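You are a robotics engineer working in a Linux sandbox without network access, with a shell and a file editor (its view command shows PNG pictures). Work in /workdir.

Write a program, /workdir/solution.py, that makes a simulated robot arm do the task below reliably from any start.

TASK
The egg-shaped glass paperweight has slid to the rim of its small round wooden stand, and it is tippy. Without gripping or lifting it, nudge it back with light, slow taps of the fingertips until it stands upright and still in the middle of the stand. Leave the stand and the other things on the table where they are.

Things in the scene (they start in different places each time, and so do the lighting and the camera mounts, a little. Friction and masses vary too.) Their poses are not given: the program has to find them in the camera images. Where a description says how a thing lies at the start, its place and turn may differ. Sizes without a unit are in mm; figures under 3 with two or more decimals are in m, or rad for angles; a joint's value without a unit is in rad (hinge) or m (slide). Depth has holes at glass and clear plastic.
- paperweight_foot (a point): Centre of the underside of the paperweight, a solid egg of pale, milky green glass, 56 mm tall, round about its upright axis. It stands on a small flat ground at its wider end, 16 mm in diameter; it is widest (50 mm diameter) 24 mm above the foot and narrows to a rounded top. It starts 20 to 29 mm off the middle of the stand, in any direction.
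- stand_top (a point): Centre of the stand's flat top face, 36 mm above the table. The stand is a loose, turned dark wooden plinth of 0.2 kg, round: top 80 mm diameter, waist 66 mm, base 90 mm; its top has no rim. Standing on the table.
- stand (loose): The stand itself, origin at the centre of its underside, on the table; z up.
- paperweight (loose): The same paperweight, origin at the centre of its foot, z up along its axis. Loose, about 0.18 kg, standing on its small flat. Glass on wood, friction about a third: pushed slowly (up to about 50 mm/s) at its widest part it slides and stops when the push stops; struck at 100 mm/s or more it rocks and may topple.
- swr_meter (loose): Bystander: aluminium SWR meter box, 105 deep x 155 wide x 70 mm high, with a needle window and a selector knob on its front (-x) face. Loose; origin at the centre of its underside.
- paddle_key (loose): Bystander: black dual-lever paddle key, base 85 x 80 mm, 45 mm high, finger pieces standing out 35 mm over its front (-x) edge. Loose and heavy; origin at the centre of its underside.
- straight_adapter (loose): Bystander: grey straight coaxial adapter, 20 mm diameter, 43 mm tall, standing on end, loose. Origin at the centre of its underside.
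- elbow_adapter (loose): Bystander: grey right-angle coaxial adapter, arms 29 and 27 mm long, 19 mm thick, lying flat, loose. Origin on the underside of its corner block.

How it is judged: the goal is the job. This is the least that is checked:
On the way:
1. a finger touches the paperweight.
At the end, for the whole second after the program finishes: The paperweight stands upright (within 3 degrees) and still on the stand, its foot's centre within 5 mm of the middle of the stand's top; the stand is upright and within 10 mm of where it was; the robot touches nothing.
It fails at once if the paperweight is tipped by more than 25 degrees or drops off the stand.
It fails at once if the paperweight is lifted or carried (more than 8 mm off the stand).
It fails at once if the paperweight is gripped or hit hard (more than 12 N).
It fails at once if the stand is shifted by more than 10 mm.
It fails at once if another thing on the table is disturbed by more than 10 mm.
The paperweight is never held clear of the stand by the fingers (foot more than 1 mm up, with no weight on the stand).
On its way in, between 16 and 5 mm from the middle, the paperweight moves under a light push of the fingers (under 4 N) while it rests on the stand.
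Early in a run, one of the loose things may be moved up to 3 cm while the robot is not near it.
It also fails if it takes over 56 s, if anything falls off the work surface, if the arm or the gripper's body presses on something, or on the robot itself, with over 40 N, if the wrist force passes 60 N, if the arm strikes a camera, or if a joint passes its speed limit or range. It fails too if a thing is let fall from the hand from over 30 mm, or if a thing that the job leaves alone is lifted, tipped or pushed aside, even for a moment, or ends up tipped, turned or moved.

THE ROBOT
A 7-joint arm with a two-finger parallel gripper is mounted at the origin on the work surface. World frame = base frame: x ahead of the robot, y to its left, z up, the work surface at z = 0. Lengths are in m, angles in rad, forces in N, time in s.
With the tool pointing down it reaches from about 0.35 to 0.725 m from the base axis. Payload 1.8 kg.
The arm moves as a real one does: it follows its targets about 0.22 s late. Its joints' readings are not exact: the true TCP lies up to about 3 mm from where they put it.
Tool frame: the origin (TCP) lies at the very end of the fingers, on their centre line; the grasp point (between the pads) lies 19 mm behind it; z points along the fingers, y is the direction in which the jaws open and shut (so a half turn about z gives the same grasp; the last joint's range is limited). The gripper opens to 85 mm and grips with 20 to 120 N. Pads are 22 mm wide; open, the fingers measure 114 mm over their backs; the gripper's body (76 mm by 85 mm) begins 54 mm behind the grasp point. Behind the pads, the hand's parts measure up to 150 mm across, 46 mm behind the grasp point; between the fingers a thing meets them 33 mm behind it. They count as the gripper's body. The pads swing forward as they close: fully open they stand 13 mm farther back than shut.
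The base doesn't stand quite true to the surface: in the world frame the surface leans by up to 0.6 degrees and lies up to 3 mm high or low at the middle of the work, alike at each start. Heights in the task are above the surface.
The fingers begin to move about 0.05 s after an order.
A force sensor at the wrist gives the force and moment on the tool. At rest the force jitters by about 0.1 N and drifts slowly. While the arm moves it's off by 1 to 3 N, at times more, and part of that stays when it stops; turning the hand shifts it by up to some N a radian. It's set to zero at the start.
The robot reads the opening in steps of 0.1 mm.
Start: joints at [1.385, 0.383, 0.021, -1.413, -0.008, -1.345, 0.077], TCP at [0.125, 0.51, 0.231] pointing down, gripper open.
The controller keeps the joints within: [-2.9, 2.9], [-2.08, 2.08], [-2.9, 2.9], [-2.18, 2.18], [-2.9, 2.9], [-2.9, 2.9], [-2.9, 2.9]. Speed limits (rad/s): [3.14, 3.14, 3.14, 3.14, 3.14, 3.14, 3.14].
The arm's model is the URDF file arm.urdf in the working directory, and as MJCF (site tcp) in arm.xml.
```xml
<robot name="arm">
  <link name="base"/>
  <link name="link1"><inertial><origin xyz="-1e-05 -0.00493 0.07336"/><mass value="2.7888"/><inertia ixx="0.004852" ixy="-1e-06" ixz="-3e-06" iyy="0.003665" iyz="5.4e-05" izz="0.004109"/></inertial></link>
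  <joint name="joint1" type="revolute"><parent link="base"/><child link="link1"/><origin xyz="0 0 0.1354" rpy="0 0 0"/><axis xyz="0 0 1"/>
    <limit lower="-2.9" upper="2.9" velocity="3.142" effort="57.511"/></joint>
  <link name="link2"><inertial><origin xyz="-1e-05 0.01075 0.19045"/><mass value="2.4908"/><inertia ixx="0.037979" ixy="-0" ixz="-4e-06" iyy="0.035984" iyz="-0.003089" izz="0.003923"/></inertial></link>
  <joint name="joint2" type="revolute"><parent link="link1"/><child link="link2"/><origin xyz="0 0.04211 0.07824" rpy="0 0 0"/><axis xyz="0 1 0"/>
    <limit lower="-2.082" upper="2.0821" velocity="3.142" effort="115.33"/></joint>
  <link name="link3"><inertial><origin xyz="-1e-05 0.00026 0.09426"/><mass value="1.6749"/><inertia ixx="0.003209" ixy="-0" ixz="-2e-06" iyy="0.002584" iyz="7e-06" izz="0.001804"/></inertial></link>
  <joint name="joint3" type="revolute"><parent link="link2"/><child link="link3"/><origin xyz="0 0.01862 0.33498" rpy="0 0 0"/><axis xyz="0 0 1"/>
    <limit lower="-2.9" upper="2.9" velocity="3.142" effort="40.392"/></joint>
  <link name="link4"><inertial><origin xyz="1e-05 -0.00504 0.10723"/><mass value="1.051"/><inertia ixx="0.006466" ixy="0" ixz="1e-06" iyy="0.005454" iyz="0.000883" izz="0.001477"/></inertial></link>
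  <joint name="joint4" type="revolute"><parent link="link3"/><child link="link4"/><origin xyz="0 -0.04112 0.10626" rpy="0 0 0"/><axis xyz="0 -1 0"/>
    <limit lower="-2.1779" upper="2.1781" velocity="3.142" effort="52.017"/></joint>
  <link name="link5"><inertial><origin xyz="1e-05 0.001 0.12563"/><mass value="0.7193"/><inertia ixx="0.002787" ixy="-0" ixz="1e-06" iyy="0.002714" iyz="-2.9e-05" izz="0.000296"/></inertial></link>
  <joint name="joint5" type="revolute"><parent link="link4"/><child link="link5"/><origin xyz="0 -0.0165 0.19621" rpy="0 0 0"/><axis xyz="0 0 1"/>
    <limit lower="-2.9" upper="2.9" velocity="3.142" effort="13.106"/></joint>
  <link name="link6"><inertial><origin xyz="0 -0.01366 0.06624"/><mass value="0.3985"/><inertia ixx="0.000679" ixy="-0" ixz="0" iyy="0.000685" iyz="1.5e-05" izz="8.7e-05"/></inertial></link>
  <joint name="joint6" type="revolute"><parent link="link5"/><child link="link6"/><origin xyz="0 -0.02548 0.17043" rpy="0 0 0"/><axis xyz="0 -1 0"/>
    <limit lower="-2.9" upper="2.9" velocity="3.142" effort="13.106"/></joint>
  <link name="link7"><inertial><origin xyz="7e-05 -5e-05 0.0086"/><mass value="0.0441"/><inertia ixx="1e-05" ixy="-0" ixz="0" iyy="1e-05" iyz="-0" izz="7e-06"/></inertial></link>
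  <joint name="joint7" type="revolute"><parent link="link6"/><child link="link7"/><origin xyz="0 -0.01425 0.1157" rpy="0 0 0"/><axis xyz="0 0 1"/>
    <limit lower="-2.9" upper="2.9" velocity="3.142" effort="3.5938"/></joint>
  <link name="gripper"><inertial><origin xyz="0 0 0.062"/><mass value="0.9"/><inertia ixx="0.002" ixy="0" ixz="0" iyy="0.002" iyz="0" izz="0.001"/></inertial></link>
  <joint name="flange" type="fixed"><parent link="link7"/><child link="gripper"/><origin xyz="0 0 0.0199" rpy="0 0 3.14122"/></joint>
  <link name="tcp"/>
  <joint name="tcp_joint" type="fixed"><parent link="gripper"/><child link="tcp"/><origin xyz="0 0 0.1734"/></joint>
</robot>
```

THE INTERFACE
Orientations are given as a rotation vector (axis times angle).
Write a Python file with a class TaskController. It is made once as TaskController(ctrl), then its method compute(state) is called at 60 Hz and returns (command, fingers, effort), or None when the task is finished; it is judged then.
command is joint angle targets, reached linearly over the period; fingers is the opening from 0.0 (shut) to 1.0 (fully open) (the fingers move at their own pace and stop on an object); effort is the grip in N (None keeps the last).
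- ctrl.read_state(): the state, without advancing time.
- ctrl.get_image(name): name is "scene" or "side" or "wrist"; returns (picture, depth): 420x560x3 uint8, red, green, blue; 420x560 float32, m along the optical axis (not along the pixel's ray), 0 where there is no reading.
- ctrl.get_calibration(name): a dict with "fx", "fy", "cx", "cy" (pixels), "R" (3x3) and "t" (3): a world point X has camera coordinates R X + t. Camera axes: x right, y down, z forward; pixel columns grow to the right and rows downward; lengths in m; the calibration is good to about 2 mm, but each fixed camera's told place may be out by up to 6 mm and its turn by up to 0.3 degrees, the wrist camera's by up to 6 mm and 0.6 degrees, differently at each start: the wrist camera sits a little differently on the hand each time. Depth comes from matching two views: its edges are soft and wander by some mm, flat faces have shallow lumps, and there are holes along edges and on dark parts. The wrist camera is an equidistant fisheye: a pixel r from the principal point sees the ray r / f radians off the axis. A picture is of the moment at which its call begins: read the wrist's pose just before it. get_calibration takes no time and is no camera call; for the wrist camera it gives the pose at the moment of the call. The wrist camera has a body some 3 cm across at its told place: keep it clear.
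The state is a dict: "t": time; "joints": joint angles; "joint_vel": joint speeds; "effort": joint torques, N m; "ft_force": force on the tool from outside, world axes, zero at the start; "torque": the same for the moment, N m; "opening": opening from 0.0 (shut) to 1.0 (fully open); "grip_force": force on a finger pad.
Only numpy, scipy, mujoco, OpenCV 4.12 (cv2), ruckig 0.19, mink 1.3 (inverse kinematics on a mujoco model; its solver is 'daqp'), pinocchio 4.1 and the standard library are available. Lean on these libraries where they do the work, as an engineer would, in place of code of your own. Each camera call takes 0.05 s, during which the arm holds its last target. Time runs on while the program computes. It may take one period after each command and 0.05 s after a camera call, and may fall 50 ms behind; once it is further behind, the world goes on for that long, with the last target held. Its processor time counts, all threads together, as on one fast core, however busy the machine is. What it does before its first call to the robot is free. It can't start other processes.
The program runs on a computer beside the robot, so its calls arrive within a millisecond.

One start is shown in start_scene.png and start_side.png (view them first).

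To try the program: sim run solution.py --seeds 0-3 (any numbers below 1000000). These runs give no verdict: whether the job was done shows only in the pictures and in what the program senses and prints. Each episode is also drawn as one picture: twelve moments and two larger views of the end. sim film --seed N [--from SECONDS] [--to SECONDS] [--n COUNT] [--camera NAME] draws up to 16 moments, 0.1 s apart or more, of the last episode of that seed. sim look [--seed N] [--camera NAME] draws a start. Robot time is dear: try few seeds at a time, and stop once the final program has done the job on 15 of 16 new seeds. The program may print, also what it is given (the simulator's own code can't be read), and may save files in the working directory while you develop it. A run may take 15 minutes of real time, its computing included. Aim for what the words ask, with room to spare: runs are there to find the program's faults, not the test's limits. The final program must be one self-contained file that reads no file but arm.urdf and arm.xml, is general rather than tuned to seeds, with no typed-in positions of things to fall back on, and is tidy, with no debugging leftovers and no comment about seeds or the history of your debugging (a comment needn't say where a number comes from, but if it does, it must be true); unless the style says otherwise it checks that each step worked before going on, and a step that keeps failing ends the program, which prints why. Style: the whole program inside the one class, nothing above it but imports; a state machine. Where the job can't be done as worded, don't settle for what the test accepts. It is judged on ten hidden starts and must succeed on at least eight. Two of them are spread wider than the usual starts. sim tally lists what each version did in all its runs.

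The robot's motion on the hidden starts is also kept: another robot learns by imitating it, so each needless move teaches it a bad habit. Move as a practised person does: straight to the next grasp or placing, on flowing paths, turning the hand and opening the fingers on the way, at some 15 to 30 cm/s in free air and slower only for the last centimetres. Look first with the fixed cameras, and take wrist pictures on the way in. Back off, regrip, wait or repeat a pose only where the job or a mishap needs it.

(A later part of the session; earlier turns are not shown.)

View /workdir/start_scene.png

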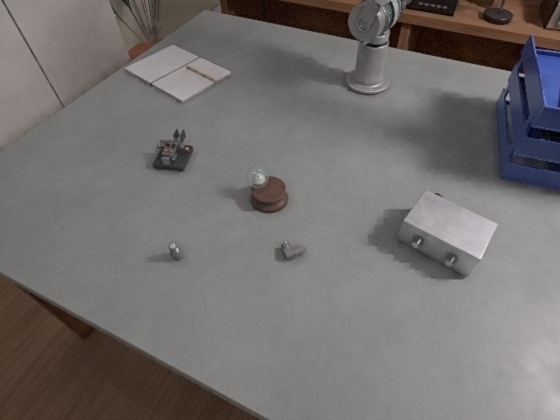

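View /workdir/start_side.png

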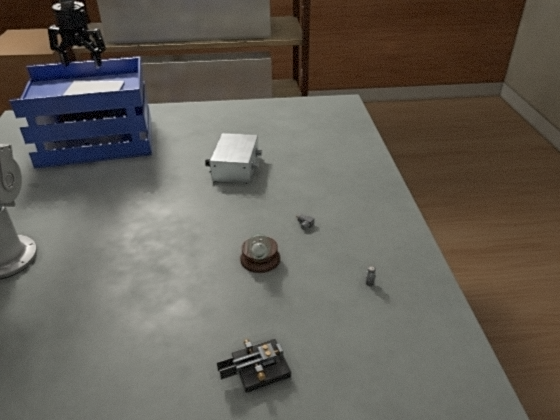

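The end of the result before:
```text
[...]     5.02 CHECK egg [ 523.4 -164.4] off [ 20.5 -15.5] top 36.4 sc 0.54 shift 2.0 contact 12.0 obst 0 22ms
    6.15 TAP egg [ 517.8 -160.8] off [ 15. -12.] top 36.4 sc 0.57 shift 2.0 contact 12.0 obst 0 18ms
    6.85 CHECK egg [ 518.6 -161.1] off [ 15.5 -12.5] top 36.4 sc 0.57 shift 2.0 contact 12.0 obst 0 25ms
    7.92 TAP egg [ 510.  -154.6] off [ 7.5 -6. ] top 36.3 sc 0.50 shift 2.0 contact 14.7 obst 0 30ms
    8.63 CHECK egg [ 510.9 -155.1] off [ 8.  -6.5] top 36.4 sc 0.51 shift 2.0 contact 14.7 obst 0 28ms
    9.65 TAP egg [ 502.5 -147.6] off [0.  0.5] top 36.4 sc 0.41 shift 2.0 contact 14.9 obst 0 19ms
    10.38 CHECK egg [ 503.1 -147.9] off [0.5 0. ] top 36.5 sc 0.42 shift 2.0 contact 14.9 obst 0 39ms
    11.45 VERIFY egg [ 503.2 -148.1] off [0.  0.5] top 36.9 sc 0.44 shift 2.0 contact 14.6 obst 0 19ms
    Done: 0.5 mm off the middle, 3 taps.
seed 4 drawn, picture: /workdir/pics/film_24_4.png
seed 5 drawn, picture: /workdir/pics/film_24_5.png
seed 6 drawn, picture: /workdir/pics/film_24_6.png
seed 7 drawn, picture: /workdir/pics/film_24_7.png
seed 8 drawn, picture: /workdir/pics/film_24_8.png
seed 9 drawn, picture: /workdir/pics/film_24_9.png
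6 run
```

```bash
cd /workdir; python3 - <<'E'
s=open('solution.py').read()
def R(a,b):
    global s
    assert s.count(a)==1,a
    s=s.replace(a,b)
R('''        self.contact = self.OPENING / 2 - self.EGG_RADIUS   # TCP ahead of the egg at touch
''','''        # For each pad, how far the TCP is ahead of the egg's axis when the two touch.
        self.touch = dict.fromkeys((-1, 1), self.OPENING / 2 - self.EGG_RADIUS)
''')
R("self.contact = ahead","self.touch[self.pad] = ahead")
R("self.contact = max(self.contact, ahead)","self.touch[self.pad] = max(self.touch[self.pad], ahead)")
R("(self.contact + advance)","(self.touch[self.pad] + advance)")
R('''            push = axis * np.copysign(1.0, axis @ way)
            if self._has_room(push, way @ push):
                self.yaw, self.push = choice, push
''','''            pad = 1 if axis @ way > 0 else -1
            if self._has_room(pad * axis, abs(axis @ way)):
                self.yaw, self.pad, self.push = choice, pad, pad * axis
''')
R('''        if self._bumped():
            return self._abort("a tap met too much resistance")
        if not self._arrived(0.0007):
            return "TAP"
        self.last_tap = self.command[:2].copy()
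''','''        """Push slowly until the arm has really made the stroke."""
        if self._bumped():
            self._note_mishap("a tap met too much resistance")
            self.command[:2] = self.hand[:2]
        elif self._arrived(0.0007):
            self.last_tap = self.command[:2].copy()
        else:
            return "TAP"
''')
R('''        x, y = (u - float(lens["cx"])) / float(lens["fx"]), (v - float(lens["cy"])) / float(lens["fy"])
''','''        x = (u - float(lens["cx"])) / float(lens["fx"])
        y = (v - float(lens["cy"])) / float(lens["fy"])
''')
R('''        self.mishaps = 0
        self.failure = None
''','''        self.mishaps = 0
        self.failure = None
        self.yaw = self.pad = self.push = None      # the aim of the next tap
        self.sighted = False            # whether the wrist camera has found the egg
        self.marks = []
        self.next_picture = 0.0
''')
R('''        self.next_picture = 0.0
        return "APPROACH"''','''        return "APPROACH"''')
open('solution.py','w').write(s)
d=open('devtail.py').read().replace("s.contact*1e3","s.touch[s.pad or 1]*1e3");open('devtail.py','w').write(d)
E
cat > fA.py <<'E'

_B2 = TaskController
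class TaskController(_B2):
    # stale fixed-camera fix (30 mm, direction off by 70 deg), then an overshooting last tap
    def _begin_approach(s,yaw,sighted):
        if not sighted:
            o=s.seen.egg-s.seen.stand; c,n=np.cos(1.2),np.sin(1.2)
            s.seen.egg=s.seen.egg+[.02,-.022]; s.seen.stand=s.seen.egg-np.array([[c,-n],[n,c]])@o
        return super()._begin_approach(yaw,sighted)
    def _begin_tap(s):
        if s._off_centre()<.011 and not hasattr(s,'f'): s.f=1; s.touch[s.pad]+=.005
        return super()._begin_tap()
E
cat > fB.py <<'E'

_B2 = TaskController
class TaskController(_B2):
    # a wall 66 mm from the middle behind the egg, and one premature leave
    def _map_obstacles(s,p):
        super()._map_obstacles(p); o=s.seen.egg-s.seen.stand; o/=np.linalg.norm(o)
        s.obstacles=np.vstack([s.obstacles,s.seen.stand+.066*o+np.outer(np.linspace(-.06,.06,200),[-o[1],o[0]])])
    def _check(s):
        if s.taps==2 and not hasattr(s,'f'): s.f=1; return s._begin_leave()
        return super()._check()
E
cat solution.py devtail.py fA.py > dev.py; sim run dev.py --seeds 20-21;cat solution.py devtail.py fB.py > dev.py; sim run dev.py --seeds 22-23; python3 tr.py 4
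```

View /workdir/o.png

```text
seed 20: ran (15.93 s)
  peaks (forces smoothed over 0.04 s; joint_speed as a share of its limit): {'wrist_N': 1.73, 'joint_speed': 0.33}
  printed:
    0.00 LOOK egg [545.4  61.2] off [-6. 22.] top 32.1 sc 0.55 shift 0.0 contact 12.0 obst 0 18ms
    0.05 LOOK egg [547.6  60.7] off [-3. 27.] top 28.7 sc 0.66 shift 0.0 contact 12.0 obst 0 14ms
    2.60 APPROACH egg [547.7  62.8] off [-4. 22.] top 36.3 sc 0.42 shift 0.1 contact 12.0 obst 0 14ms
    3.00 APPROACH egg [548.   62.7] off [-4.  23.5] top 36.3 sc 0.49 shift 0.1 contact 12.0 obst 0 16ms
    5.32 CHECK egg [548.2  63.2] off [-4.5 23. ] top 35.8 sc 0.51 shift 0.1 contact 12.0 obst 0 22ms
    7.67 CHECK egg [550.1  56.3] off [-2.5 16.5] top 35.7 sc 0.50 shift 0.1 contact 12.0 obst 0 33ms
    9.20 CHECK egg [552.7  46.2] off [0.  6.5] top 35.8 sc 0.41 shift 0.1 contact 12.7 obst 0 31ms
    11.05 CHECK egg [554.8  36.4] off [ 2.  -3.5] top 35.9 sc 0.36 shift 0.1 contact 15.7 obst 0 22ms
       TURN 20 deg
    13.42 CHECK egg [553.9  38.6] off [ 1.  -1.5] top 35.6 sc 0.43 shift 0.1 contact 12.0 obst 0 30ms
    14.48 VERIFY egg [553.2  38.4] off [ 1.  -1.5] top 35.8 sc 0.45 shift 0.1 contact 13.7 obst 0 15ms
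    Done: 1.8 mm off the middle, 4 taps.
seed 21: ran (17.18 s)
  peaks (forces smoothed over 0.04 s; joint_speed as a share of its limit): {'wrist_N': 1.73, 'joint_speed': 0.33}
  printed:
    0.00 LOOK egg [564.3  18.3] off [-13.  22.] top 36.8 sc 0.65 shift 0.0 contact 12.0 obst 0 14ms
    0.05 LOOK egg [562.9  15.3] off [-12.  27.] top 30.8 sc 0.69 shift 0.0 contact 12.0 obst 0 24ms
    2.78 APPROACH egg [567.5  20.1] off [-11.5  23. ] top 35.1 sc 0.42 shift 0.3 contact 12.0 obst 0 14ms
    3.18 APPROACH egg [568.1  20. ] off [-11.   22.5] top 35.2 sc 0.49 shift 0.0 contact 12.0 obst 0 16ms
    5.50 CHECK egg [568.7  18.7] off [-11.5  23. ] top 35.5 sc 0.50 shift 0.0 contact 12.0 obst 0 30ms
    7.85 CHECK egg [572.7  11.6] off [-8.  16.5] top 35.4 sc 0.50 shift 0.0 contact 12.0 obst 0 22ms
    9.78 CHECK egg [577.1   2.9] off [-3.   7.5] top 35.3 sc 0.43 shift 0.0 contact 12.5 obst 0 31ms
    12.02 CHECK egg [583.   -8.5] off [ 2.5 -4. ] top 35.3 sc 0.35 shift 0.0 contact 16.9 obst 0 27ms
    14.67 CHECK egg [581.1  -5.3] off [ 0.5 -1. ] top 35.2 sc 0.41 shift 0.0 contact 12.0 obst 0 20ms
    15.73 VERIFY egg [581.2  -5.8] off [ 0.5 -0.5] top 35.1 sc 0.44 shift 0.0 contact 13.0 obst 0 15ms
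    Done: 0.7 mm off the middle, 4 taps.
seed 20 drawn, picture: /workdir/pics/film_26_20.png
seed 21 drawn, picture: /workdir/pics/film_26_21.png
2 run
seed 22: ran (21.57 s)
  peaks (forces smoothed over 0.04 s; joint_speed as a share of its limit): {'wrist_N': 1.74, 'joint_speed': 1.03}
  printed:
    0.00 LOOK egg [ 501.9 -182.1] off [ 14. -20.] top 31.8 sc 0.56 shift 0.0 contact 12.0 obst 0 15ms
    0.05 LOOK egg [ 506.7 -192.9] off [ 16. -19.] top 43.7 sc 0.32 shift 0.0 contact 12.0 obst 0 11ms
    3.27 APPROACH egg [ 507.5 -186.6] off [ 11. -21.] top 32.0 sc 0.74 shift 0.6 contact 12.0 obst 0 27ms
    3.67 APPROACH egg [ 509.1 -188.2] off [ 12.5 -20.5] top 32.1 sc 0.68 shift 0.6 contact 12.0 obst 200 15ms
    5.62 CHECK egg [ 510.8 -188.5] off [ 14. -20.] top 32.4 sc 0.72 shift 0.6 contact 12.0 obst 400 22ms
       TURN 4 deg
    8.15 CHECK egg [ 506.9 -189.1] off [ 10. -21.] top 32.3 sc 0.71 shift 0.6 contact 12.0 obst 400 27ms
       TURN -10 deg
    11.07 VERIFY egg [ 501.7 -188.8] off [  4.5 -20.5] top 32.5 sc 0.65 shift 0.6 contact 14.2 obst 400 19ms
    Mishap: the paperweight does not stay in the middle.
    13.02 CHECK egg [ 498.7 -186.2] off [  3.5 -19.5] top 32.4 sc 0.42 shift 0.6 contact 14.2 obst 400 33ms
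       TURN 13 deg
    15.08 CHECK egg [ 499.5 -177.5] off [  5. -11.] top 32.2 sc 0.45 shift 0.6 contact 14.2 obst 400 34ms
       TURN 29 deg
    17.43 CHECK egg [ 496.1 -170.6] off [ 0.5 -3.5] top 32.3 sc 0.45 shift 0.6 contact 15.0 obst 400 24ms
    19.03 CHECK egg [ 495.  -168.4] off [-0.5 -1. ] top 32.4 sc 0.43 shift 0.6 contact 13.3 obst 400 26ms
    20.12 VERIFY egg [ 494.9 -168.7] off [-0.5 -1. ] top 32.4 sc 0.45 shift 0.6 contact 14.3 obst 400 16ms
    Done: 1.1 mm off the middle, 5 taps.
seed 23: ran (21.35 s)
  peaks (forces smoothed over 0.04 s; joint_speed as a share of its limit): {'wrist_N': 1.7, 'joint_speed': 0.83}
  printed:
    0.00 LOOK egg [465.3 -64.3] off [-23. -18.] top 32.0 sc 0.64 shift 0.0 contact 12.0 obst 0 15ms
    0.05 LOOK egg [463.6 -74.3] off [-16. -14.] top 34.8 sc 0.39 shift 0.0 contact 12.0 obst 0 11ms
    2.78 APPROACH egg [467.7 -66.6] off [-20.5 -17.5] top 38.7 sc 0.74 shift 0.1 contact 12.0 obst 0 19ms
    3.18 APPROACH egg [468.5 -66.6] off [-19.5 -16. ] top 38.9 sc 0.67 shift 0.2 contact 12.0 obst 200 20ms
    5.27 CHECK egg [470.  -68.9] off [-19.5 -16.5] top 38.5 sc 0.73 shift 0.2 contact 12.0 obst 402 29ms
       TURN 1 deg
    7.43 CHECK egg [469.1 -65.8] off [-20.5 -13. ] top 38.6 sc 0.72 shift 0.2 contact 12.0 obst 402 30ms
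       TURN -113 deg
    12.27 VERIFY egg [479.7 -63.5] off [-11. -14.] top 38.9 sc 0.44 shift 0.2 contact 15.2 obst 402 22ms
    Mishap: the paperweight does not stay in the middle.
    14.03 CHECK egg [478.3 -65.5] off [-11.5 -14.5] top 38.7 sc 0.55 shift 0.2 contact 15.2 obst 402 28ms
       TURN 15 deg
    16.38 CHECK egg [482.7 -57.3] off [-7. -6.] top 38.6 sc 0.52 shift 0.2 contact 15.2 obst 402 34ms
       TURN -26 deg
    18.82 CHECK egg [490.1 -49.5] off [0. 1.] top 38.7 sc 0.42 shift 0.2 contact 14.9 obst 402 26ms
    19.90 VERIFY egg [489.3 -49.1] off [0.5 1.5] top 38.7 sc 0.46 shift 0.2 contact 13.4 obst 402 16ms
    Done: 1.6 mm off the middle, 4 taps.
seed 22 drawn, picture: /workdir/pics/film_28_22.png
seed 23 drawn, picture: /workdir/pics/film_28_23.png
2 run
```

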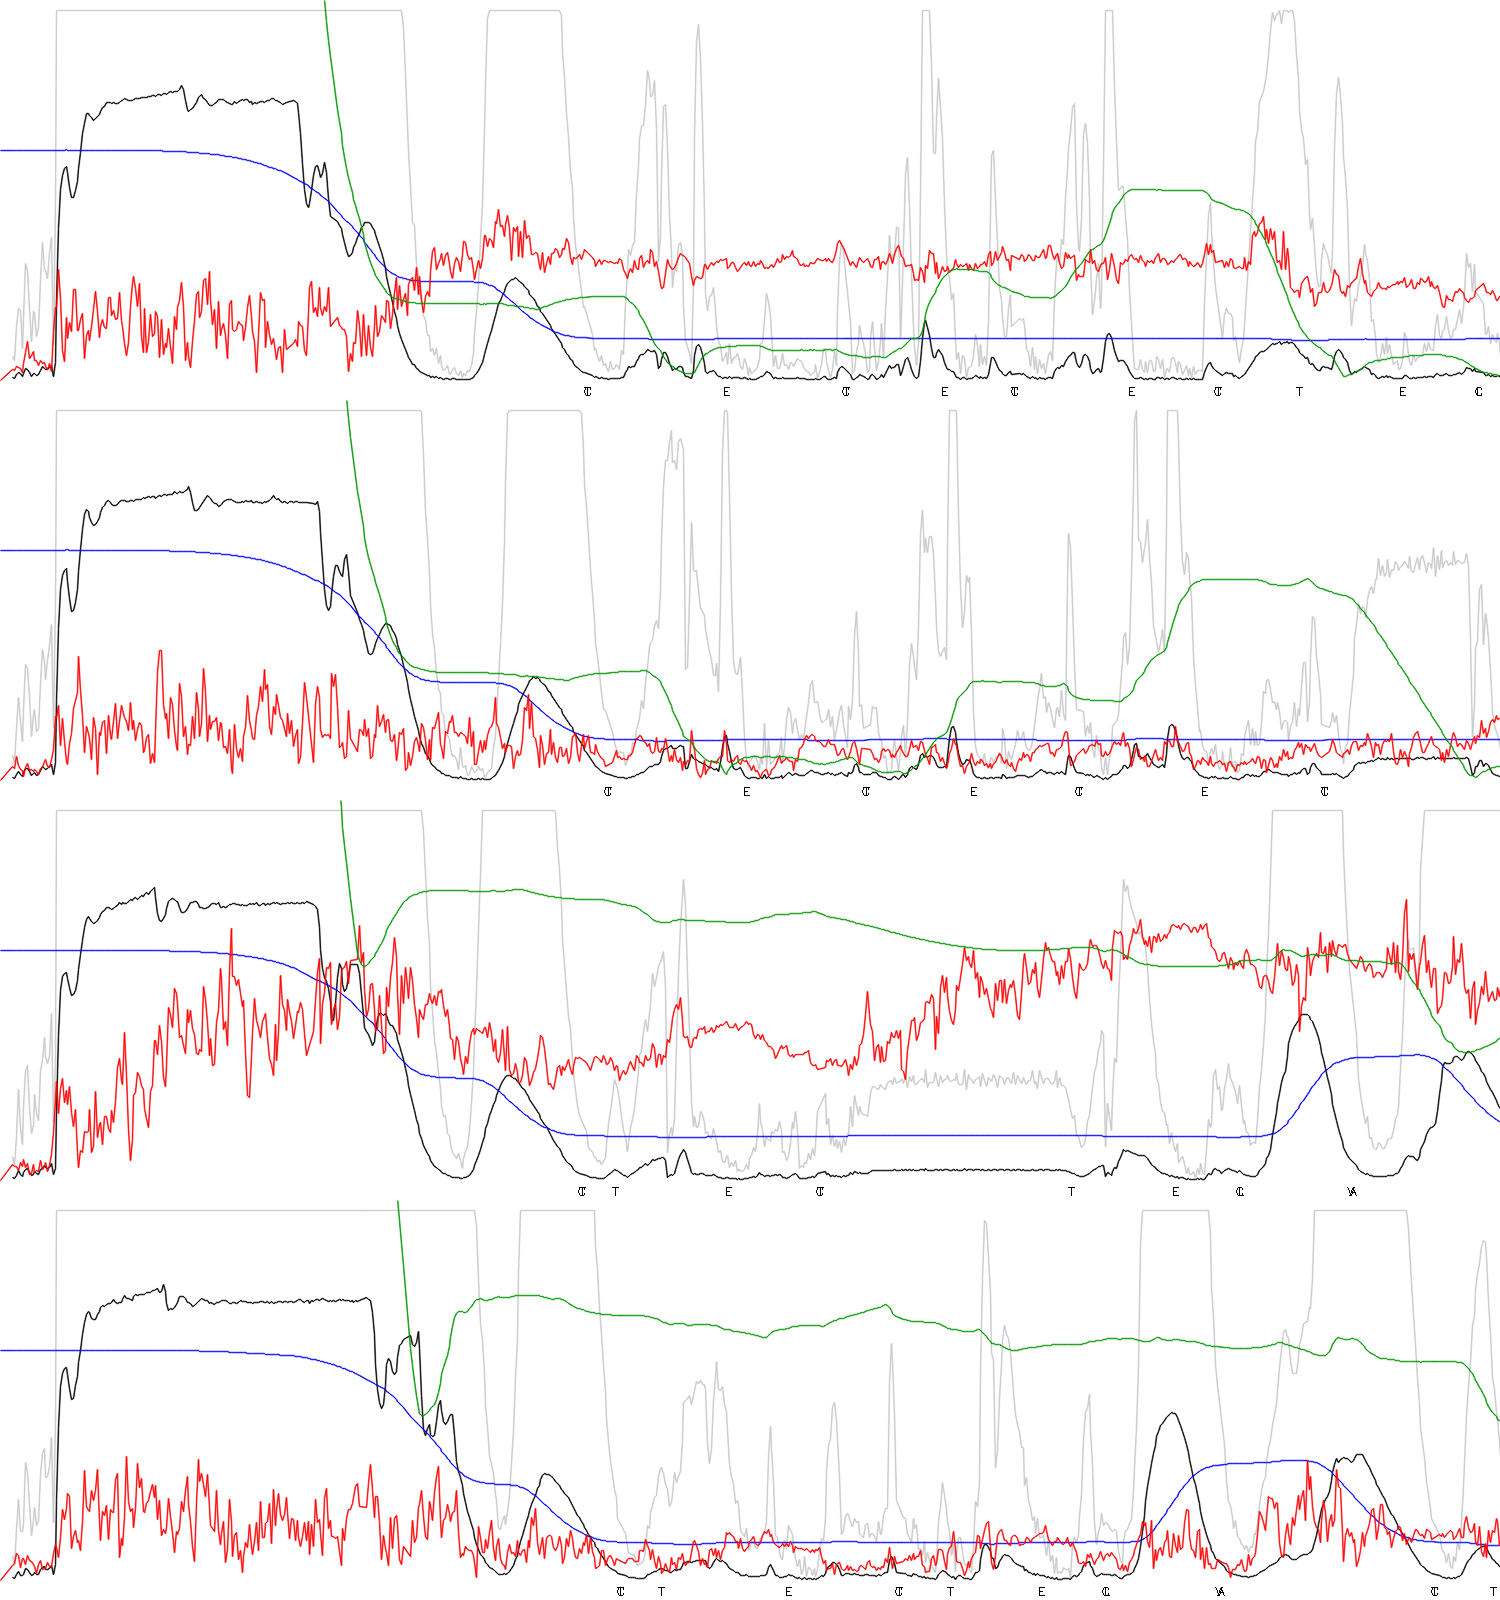

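```bash
cd /workdir; cat > tr2.py <<'E'
import pickle,glob,sys,numpy as np,cv2
fs=sorted(glob.glob('data/r_*'));out=[]
for i in map(int,sys.argv[1:]):
    pics,tr,seen=pickle.load(open(fs[i],'rb'))
    k=[j for j,x in enumerate(tr) if x[1]=='TAP'][0];tr=tr[k-20:]
    t=np.array([x[0]['t'] for x in tr]);t-=t[0];H=np.array([x[3] for x in tr]);C=np.array([x[2] for x in tr]);E=np.array([x[0]['effort'] for x in tr])
    n=(C[50]-C[20])[:2];n/=np.linalg.norm(n);h=(H[:,:2]-C[20,:2])@n;c=(C[:,:2]-C[20,:2])@n
    im=np.full((400,1600,3),255,np.uint8)
    def pl(t,y,c): cv2.polylines(im,[np.c_[t*220,380-y].astype(np.int32)],False,c,1,16)
    v=np.diff(h)/np.diff(t);pl(t,0*t+100,(220,220,220));pl(t,0*t+200,(220,220,220))
    pl(t,c*1e4,(255,0,0));pl(t,h*1e4,(0,0,0));pl(t[1:],100+v*2000,(0,150,0));pl(t,100+E[:,0]*10,(0,0,255))
    cv2.putText(im,'%d n=%s r=%.2f vmax=%.0f'%(i,n.round(2),np.hypot(*C[20,:2]),v.max()*1e3),(10,20),0,.6,(0,0,0));out.append(im)
cv2.imwrite('o.png',np.vstack(out))
E
python3 - <<'E'
import pickle,glob
for i,f in enumerate(sorted(glob.glob('/workdir/data/r_*'))): print(i,pickle.load(open(f,'rb'))[2].egg)
E
python3 tr2.py 0 7 8 9
```

View /workdir/o.png

```text
0 [0.56014956 0.19644146]
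1 [ 0.55411341 -0.09365382]
2 [0.52554745 0.14387993]
3 [0.54562723 0.07845383]
4 [0.4744074  0.05237321]
5 [ 0.68880847 -0.00075435]
6 [0.50279223 0.16627494]
7 [ 0.50318526 -0.14805451]
8 [0.5532043  0.03836723]
9 [ 0.5812172  -0.00579693]
10 [ 0.48927062 -0.04914047]
11 [ 0.49487253 -0.16869195]
```

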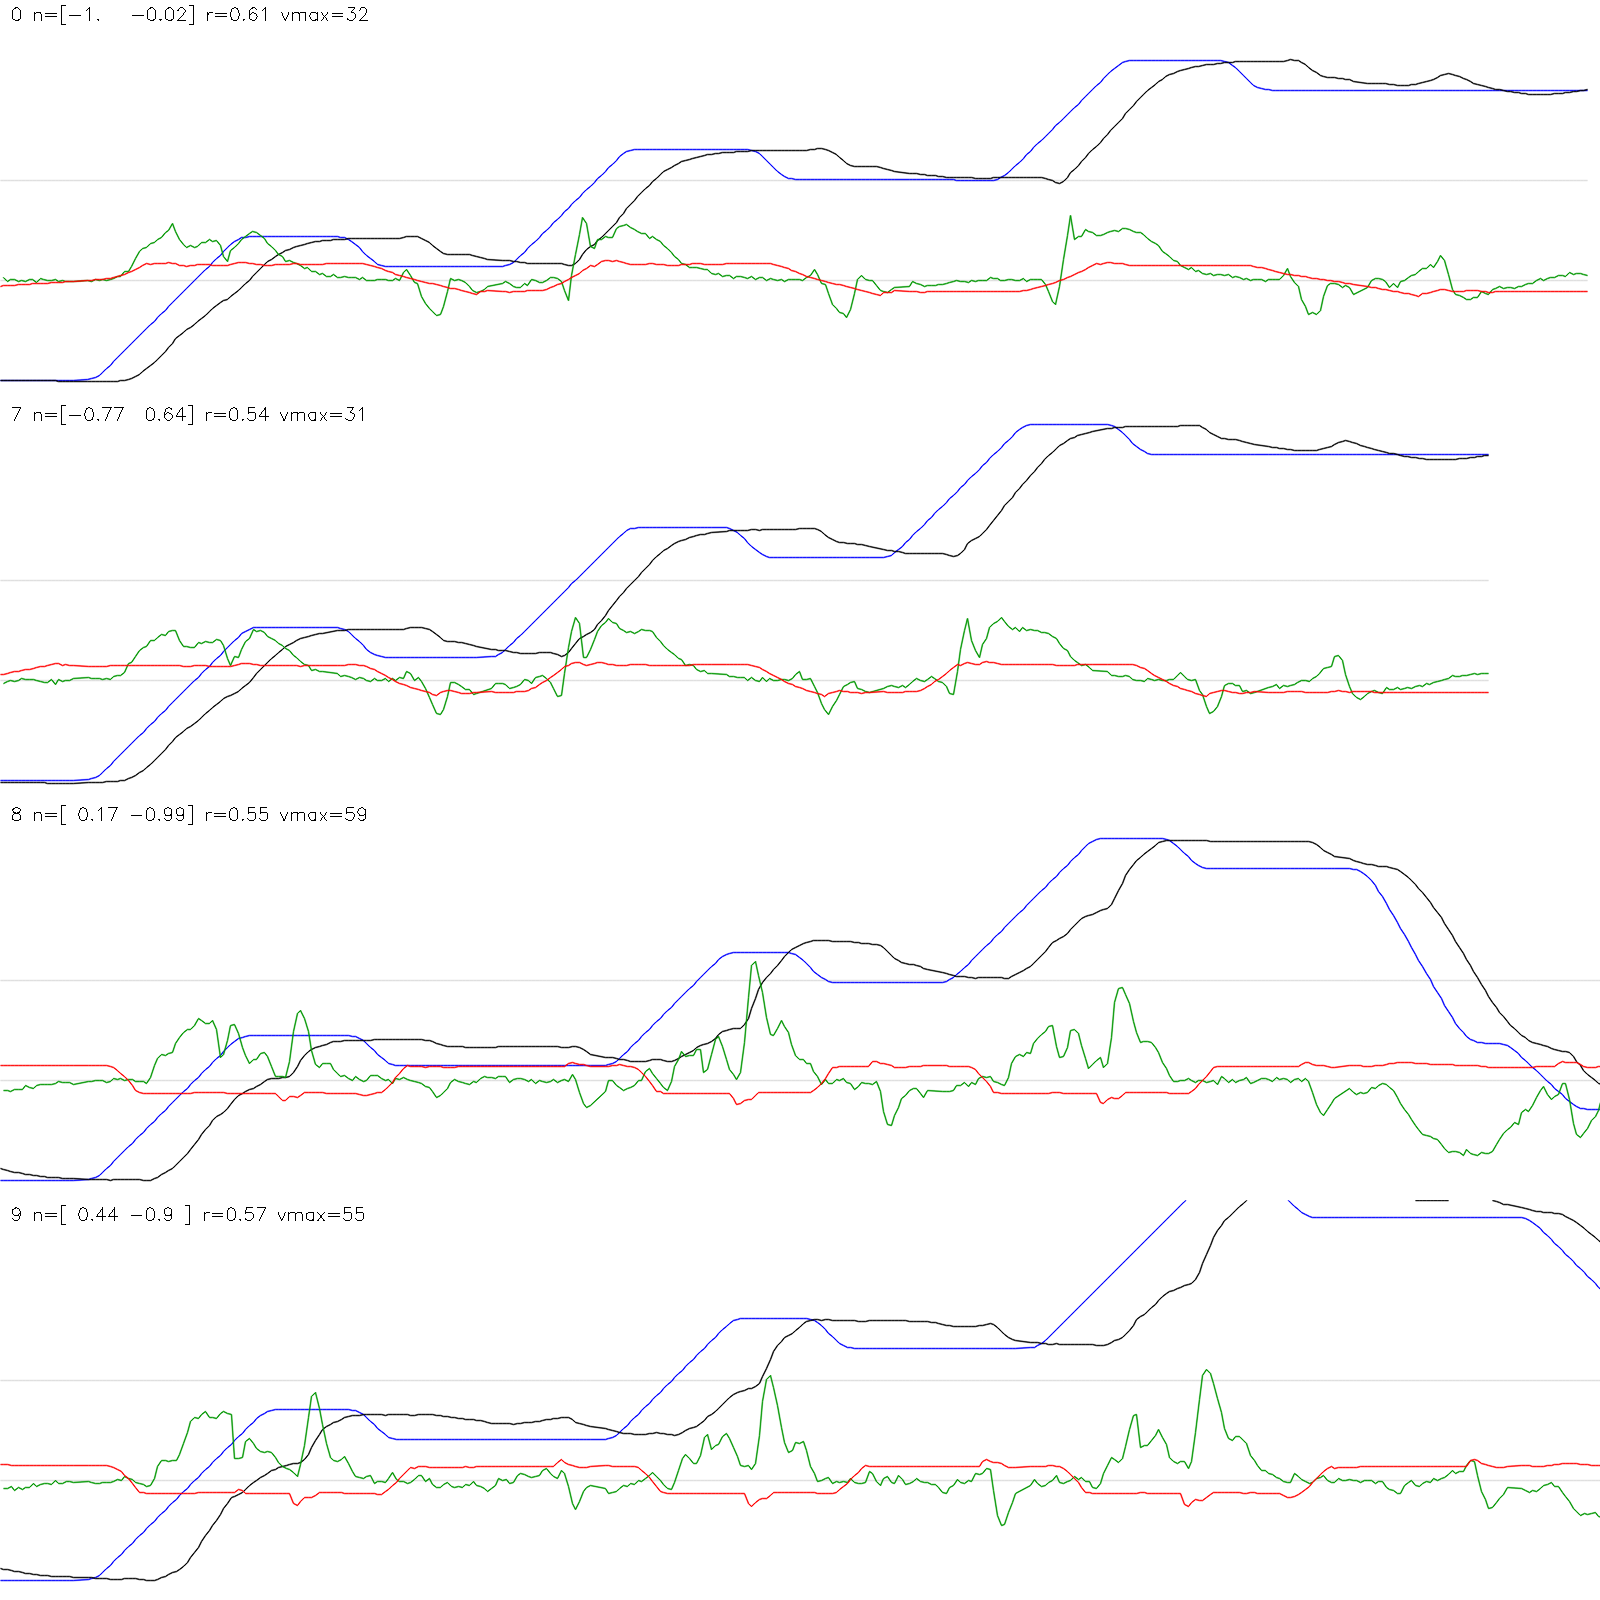

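```bash
cd /workdir; python3 - <<'E'
s=open('solution.py').read()
def R(a,b):
    global s
    assert s.count(a)==1,a
    s=s.replace(a,b)
R("TAP_SPEED = 0.022","TAP_SPEED = 0.015           # leaves room for the joints' jerk as they break free\n    TURN_RATE = 1.5")
R("    YAW_LEVER = 0.06            # path length that one radian of turn counts for\n","")
R("[1, 1, 0, self.YAW_LEVER / 2]","[1, 1, 0, self.EGG_RADIUS]")
R('''        self.path = np.array(poses)
        steps = np.diff(self.path, axis=0) * [1, 1, 1, self.YAW_LEVER]
        self.lengths = np.r_[0.0, np.cumsum(np.linalg.norm(steps, axis=1))]
''','''        """Set off along the poses. A step counts as longer if it would turn the hand too fast."""
        self.path = np.array(poses)
        steps = np.diff(self.path, axis=0)
        turning = np.abs(steps[:, 3]) * speed / self.TURN_RATE
        self.lengths = np.r_[0.0, np.cumsum(np.maximum(np.linalg.norm(steps[:, :3], axis=1), turning))]
''')
R("[speed, 0.15, 0.15, 0.1, 1.2]","[speed, 0.15, 0.15, 0.1, self.TURN_RATE / 1.5]")
R("EASE_GAP = 0.003 ","EASE_GAP = 0.0035")
R("self._arrived(self.EASE_GAP / 2)","self._arrived(self.EASE_GAP - 0.0015)")
R('''        """Rise until the fingers are well above the egg."""
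        end = self.command.copy()
        if self.seen:
            end[2] = max(end[2], self._work_height() + self.LEAVE_RISE)
''','''        """Rise until the fingers are well above the egg, drawing the pad away from it."""
        end = self.command - [*self.ENTRY_GAP * self.push, 0, 0]
        end[2] = max(end[2], self._work_height() + self.LEAVE_RISE)
''')
R('''        choices = [direct + np.radians(slant) for slant in (0, 15, -15, 30, -30, 45, -45, 60, -60)]
''','''        choices = sorted(direct + np.radians(np.arange(-60, 61, 15)),
                         key=lambda c: abs(c - direct) + 0.7 * abs(c - yaw))
''')
open('solution.py','w').write(s)
E
cat solution.py devtail.py fB.py > dev.py; sim run dev.py --seeds 22-23 | cut -c1-110; cat solution.py devtail.py > dev.py; sim run dev.py --seeds 20-21| cut -c1-110; python3 tr2.py -1 -2
```

View /workdir/o.png

```text
seed 22: ran (24.63 s)
  peaks (forces smoothed over 0.04 s; joint_speed as a share of its limit): {'wrist_N': 1.74, 'joint_speed': 0
  printed:
    0.00 LOOK egg [ 501.9 -182.1] off [ 14. -20.] top 31.8 sc 0.56 shift 0.0 contact 12.0 obst 0 11ms
    0.05 LOOK egg [ 506.7 -192.9] off [ 16. -19.] top 43.7 sc 0.32 shift 0.0 contact 12.0 obst 0 8ms
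    3.27 APPROACH egg [ 507.9 -186.8] off [ 11.5 -21. ] top 32.1 sc 0.73 shift 0.6 contact 12.0 obst 0 23ms
    3.67 APPROACH egg [ 508.9 -188.1] off [ 13.  -20.5] top 32.2 sc 0.68 shift 0.6 contact 12.0 obst 200 11ms
    5.55 CHECK egg [ 510.8 -188.6] off [ 14.  -20.5] top 32.4 sc 0.72 shift 0.6 contact 12.0 obst 400 30ms
       TURN 2 deg
    7.67 CHECK egg [ 506.8 -189.1] off [  9.5 -21. ] top 32.3 sc 0.71 shift 0.6 contact 12.0 obst 400 30ms
       TURN -10 deg
    10.75 VERIFY egg [ 501.6 -188.1] off [  5. -20.] top 32.5 sc 0.64 shift 0.6 contact 14.1 obst 400 14ms
    Mishap: the paperweight does not stay in the middle.
    12.32 CHECK egg [ 501.  -188.1] off [  4.5 -19.5] top 32.4 sc 0.67 shift 0.6 contact 14.1 obst 400 32ms
       TURN -1 deg
    14.33 CHECK egg [ 491.1 -185.4] off [ -5.5 -17. ] top 32.4 sc 0.64 shift 0.6 contact 14.1 obst 400 22ms
       TURN -91 deg
    17.33 CHECK egg [ 490.6 -175.5] off [-4.  -9.5] top 32.4 sc 0.51 shift 0.6 contact 13.9 obst 400 27ms
    19.13 CHECK egg [ 493.  -165.5] off [-2.   0.5] top 32.5 sc 0.44 shift 0.6 contact 13.5 obst 400 27ms
       TURN -86 deg
    22.12 CHECK egg [ 496.5 -163.6] off [0.5 1.5] top 32.4 sc 0.44 shift 0.6 contact 13.6 obst 400 31ms
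    23.18 VERIFY egg [ 496.3 -163.4] off [0.5 1.5] top 32.6 sc 0.44 shift 0.6 contact 12.7 obst 400 16ms
    Done: 1.6 mm off the middle, 6 taps.
seed 23: ran (17.48 s)
  peaks (forces smoothed over 0.04 s; joint_speed as a share of its limit): {'wrist_N': 1.73, 'joint_speed': 0
  printed:
    0.00 LOOK egg [465.3 -64.3] off [-23. -18.] top 32.0 sc 0.64 shift 0.0 contact 12.0 obst 0 12ms
    0.05 LOOK egg [463.6 -74.3] off [-16. -14.] top 34.8 sc 0.39 shift 0.0 contact 12.0 obst 0 11ms
    2.75 APPROACH egg [467.9 -66.6] off [-20. -17.] top 38.7 sc 0.74 shift 0.3 contact 12.0 obst 0 15ms
    3.15 APPROACH egg [468.6 -66.4] off [-20. -16.] top 38.8 sc 0.66 shift 0.3 contact 12.0 obst 200 16ms
    5.13 CHECK egg [471.4 -65.8] off [-20.  -15.5] top 39.0 sc 0.33 shift 0.3 contact 12.0 obst 403 23ms
       TURN 14 deg
    7.28 CHECK egg [478.8 -66.3] off [-12. -16.] top 38.8 sc 0.38 shift 0.3 contact 12.0 obst 403 31ms
       TURN 60 deg
    11.22 VERIFY egg [484.2 -59. ] off [-4.5 -8. ] top 38.8 sc 0.48 shift 0.3 contact 13.5 obst 403 13ms
    Mishap: the paperweight does not stay in the middle.
    12.73 CHECK egg [485.  -59.2] off [-4.5 -8. ] top 38.7 sc 0.48 shift 0.3 contact 13.5 obst 403 19ms
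    14.97 CHECK egg [488.9 -51.8] off [-1. -1.] top 38.8 sc 0.44 shift 0.3 contact 13.5 obst 403 28ms
    16.03 VERIFY egg [487.9 -52. ] off [-1.  -0.5] top 38.8 sc 0.45 shift 0.3 contact 14.4 obst 403 18ms
    Done: 1.1 mm off the middle, 3 taps.
seed 22 drawn, picture: /workdir/pics/film_30_22.png
seed 23 drawn, picture: /workdir/pics/film_30_23.png
2 run
seed 20: ran (13.18 s)
  peaks (forces smoothed over 0.04 s; joint_speed as a share of its limit): {'wrist_N': 1.73, 'joint_speed': 0
  printed:
    0.00 LOOK egg [545.4  61.2] off [-6. 22.] top 32.1 sc 0.55 shift 0.0 contact 12.0 obst 0 12ms
    0.05 LOOK egg [547.6  60.7] off [-3. 27.] top 28.7 sc 0.66 shift 0.0 contact 12.0 obst 0 7ms
    2.48 APPROACH egg [546.6  63.8] off [-4.  22.5] top 35.3 sc 0.43 shift 0.2 contact 12.0 obst 0 11ms
    2.88 APPROACH egg [547.1  63.5] off [-4.  22.5] top 35.7 sc 0.53 shift 0.3 contact 12.0 obst 0 11ms
    4.30 CHECK egg [548.1  63.3] off [-4.5 23. ] top 35.7 sc 0.50 shift 0.3 contact 12.0 obst 0 19ms
    6.28 CHECK egg [550.3  56.4] off [-2.5 16.5] top 35.9 sc 0.49 shift 0.3 contact 12.0 obst 0 18ms
    8.32 CHECK egg [552.7  47.8] off [0. 8.] top 35.9 sc 0.42 shift 0.3 contact 12.7 obst 0 22ms
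       TURN -10 deg
    10.65 CHECK egg [552.4  39.7] off [0. 0.] top 35.9 sc 0.39 shift 0.3 contact 12.1 obst 0 30ms
    11.73 VERIFY egg [551.6  39.8] off [0. 0.] top 35.9 sc 0.45 shift 0.3 contact 12.0 obst 0 18ms
    Done: 0.0 mm off the middle, 3 taps.
seed 21: ran (13.93 s)
  peaks (forces smoothed over 0.04 s; joint_speed as a share of its limit): {'wrist_N': 1.73, 'joint_speed': 0
  printed:
    0.00 LOOK egg [564.3  18.3] off [-13.  22.] top 36.8 sc 0.65 shift 0.0 contact 12.0 obst 0 11ms
    0.05 LOOK egg [562.9  15.3] off [-12.  27.] top 30.8 sc 0.69 shift 0.0 contact 12.0 obst 0 15ms
    2.67 APPROACH egg [569.2  18.1] off [-11.   22.5] top 36.0 sc 0.43 shift -0.1 contact 12.0 obst 0 17ms
    3.07 APPROACH egg [568.9  17.9] off [-11.5  23. ] top 35.7 sc 0.56 shift -0.1 contact 12.0 obst 0 8ms
    4.47 CHECK egg [568.8  18.5] off [-11.5  22.5] top 35.5 sc 0.52 shift -0.1 contact 12.0 obst 0 21ms
    6.90 CHECK egg [572.9  11.4] off [-7.5 16. ] top 35.4 sc 0.50 shift -0.1 contact 12.0 obst 0 33ms
    9.07 CHECK egg [577.1   3. ] off [-3.5  8. ] top 35.3 sc 0.43 shift -0.1 contact 12.3 obst 0 27ms
    11.42 CHECK egg [580.8  -4.7] off [0.5 0. ] top 35.2 sc 0.37 shift -0.1 contact 11.7 obst 0 36ms
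    12.48 VERIFY egg [580.8  -5.4] off [0.5 0.5] top 35.1 sc 0.43 shift -0.1 contact 11.9 obst 0 15ms
    Done: 0.7 mm off the middle, 3 taps.
seed 20 drawn, picture: /workdir/pics/film_32_20.png
seed 21 drawn, picture: /workdir/pics/film_32_21.png
2 run
```

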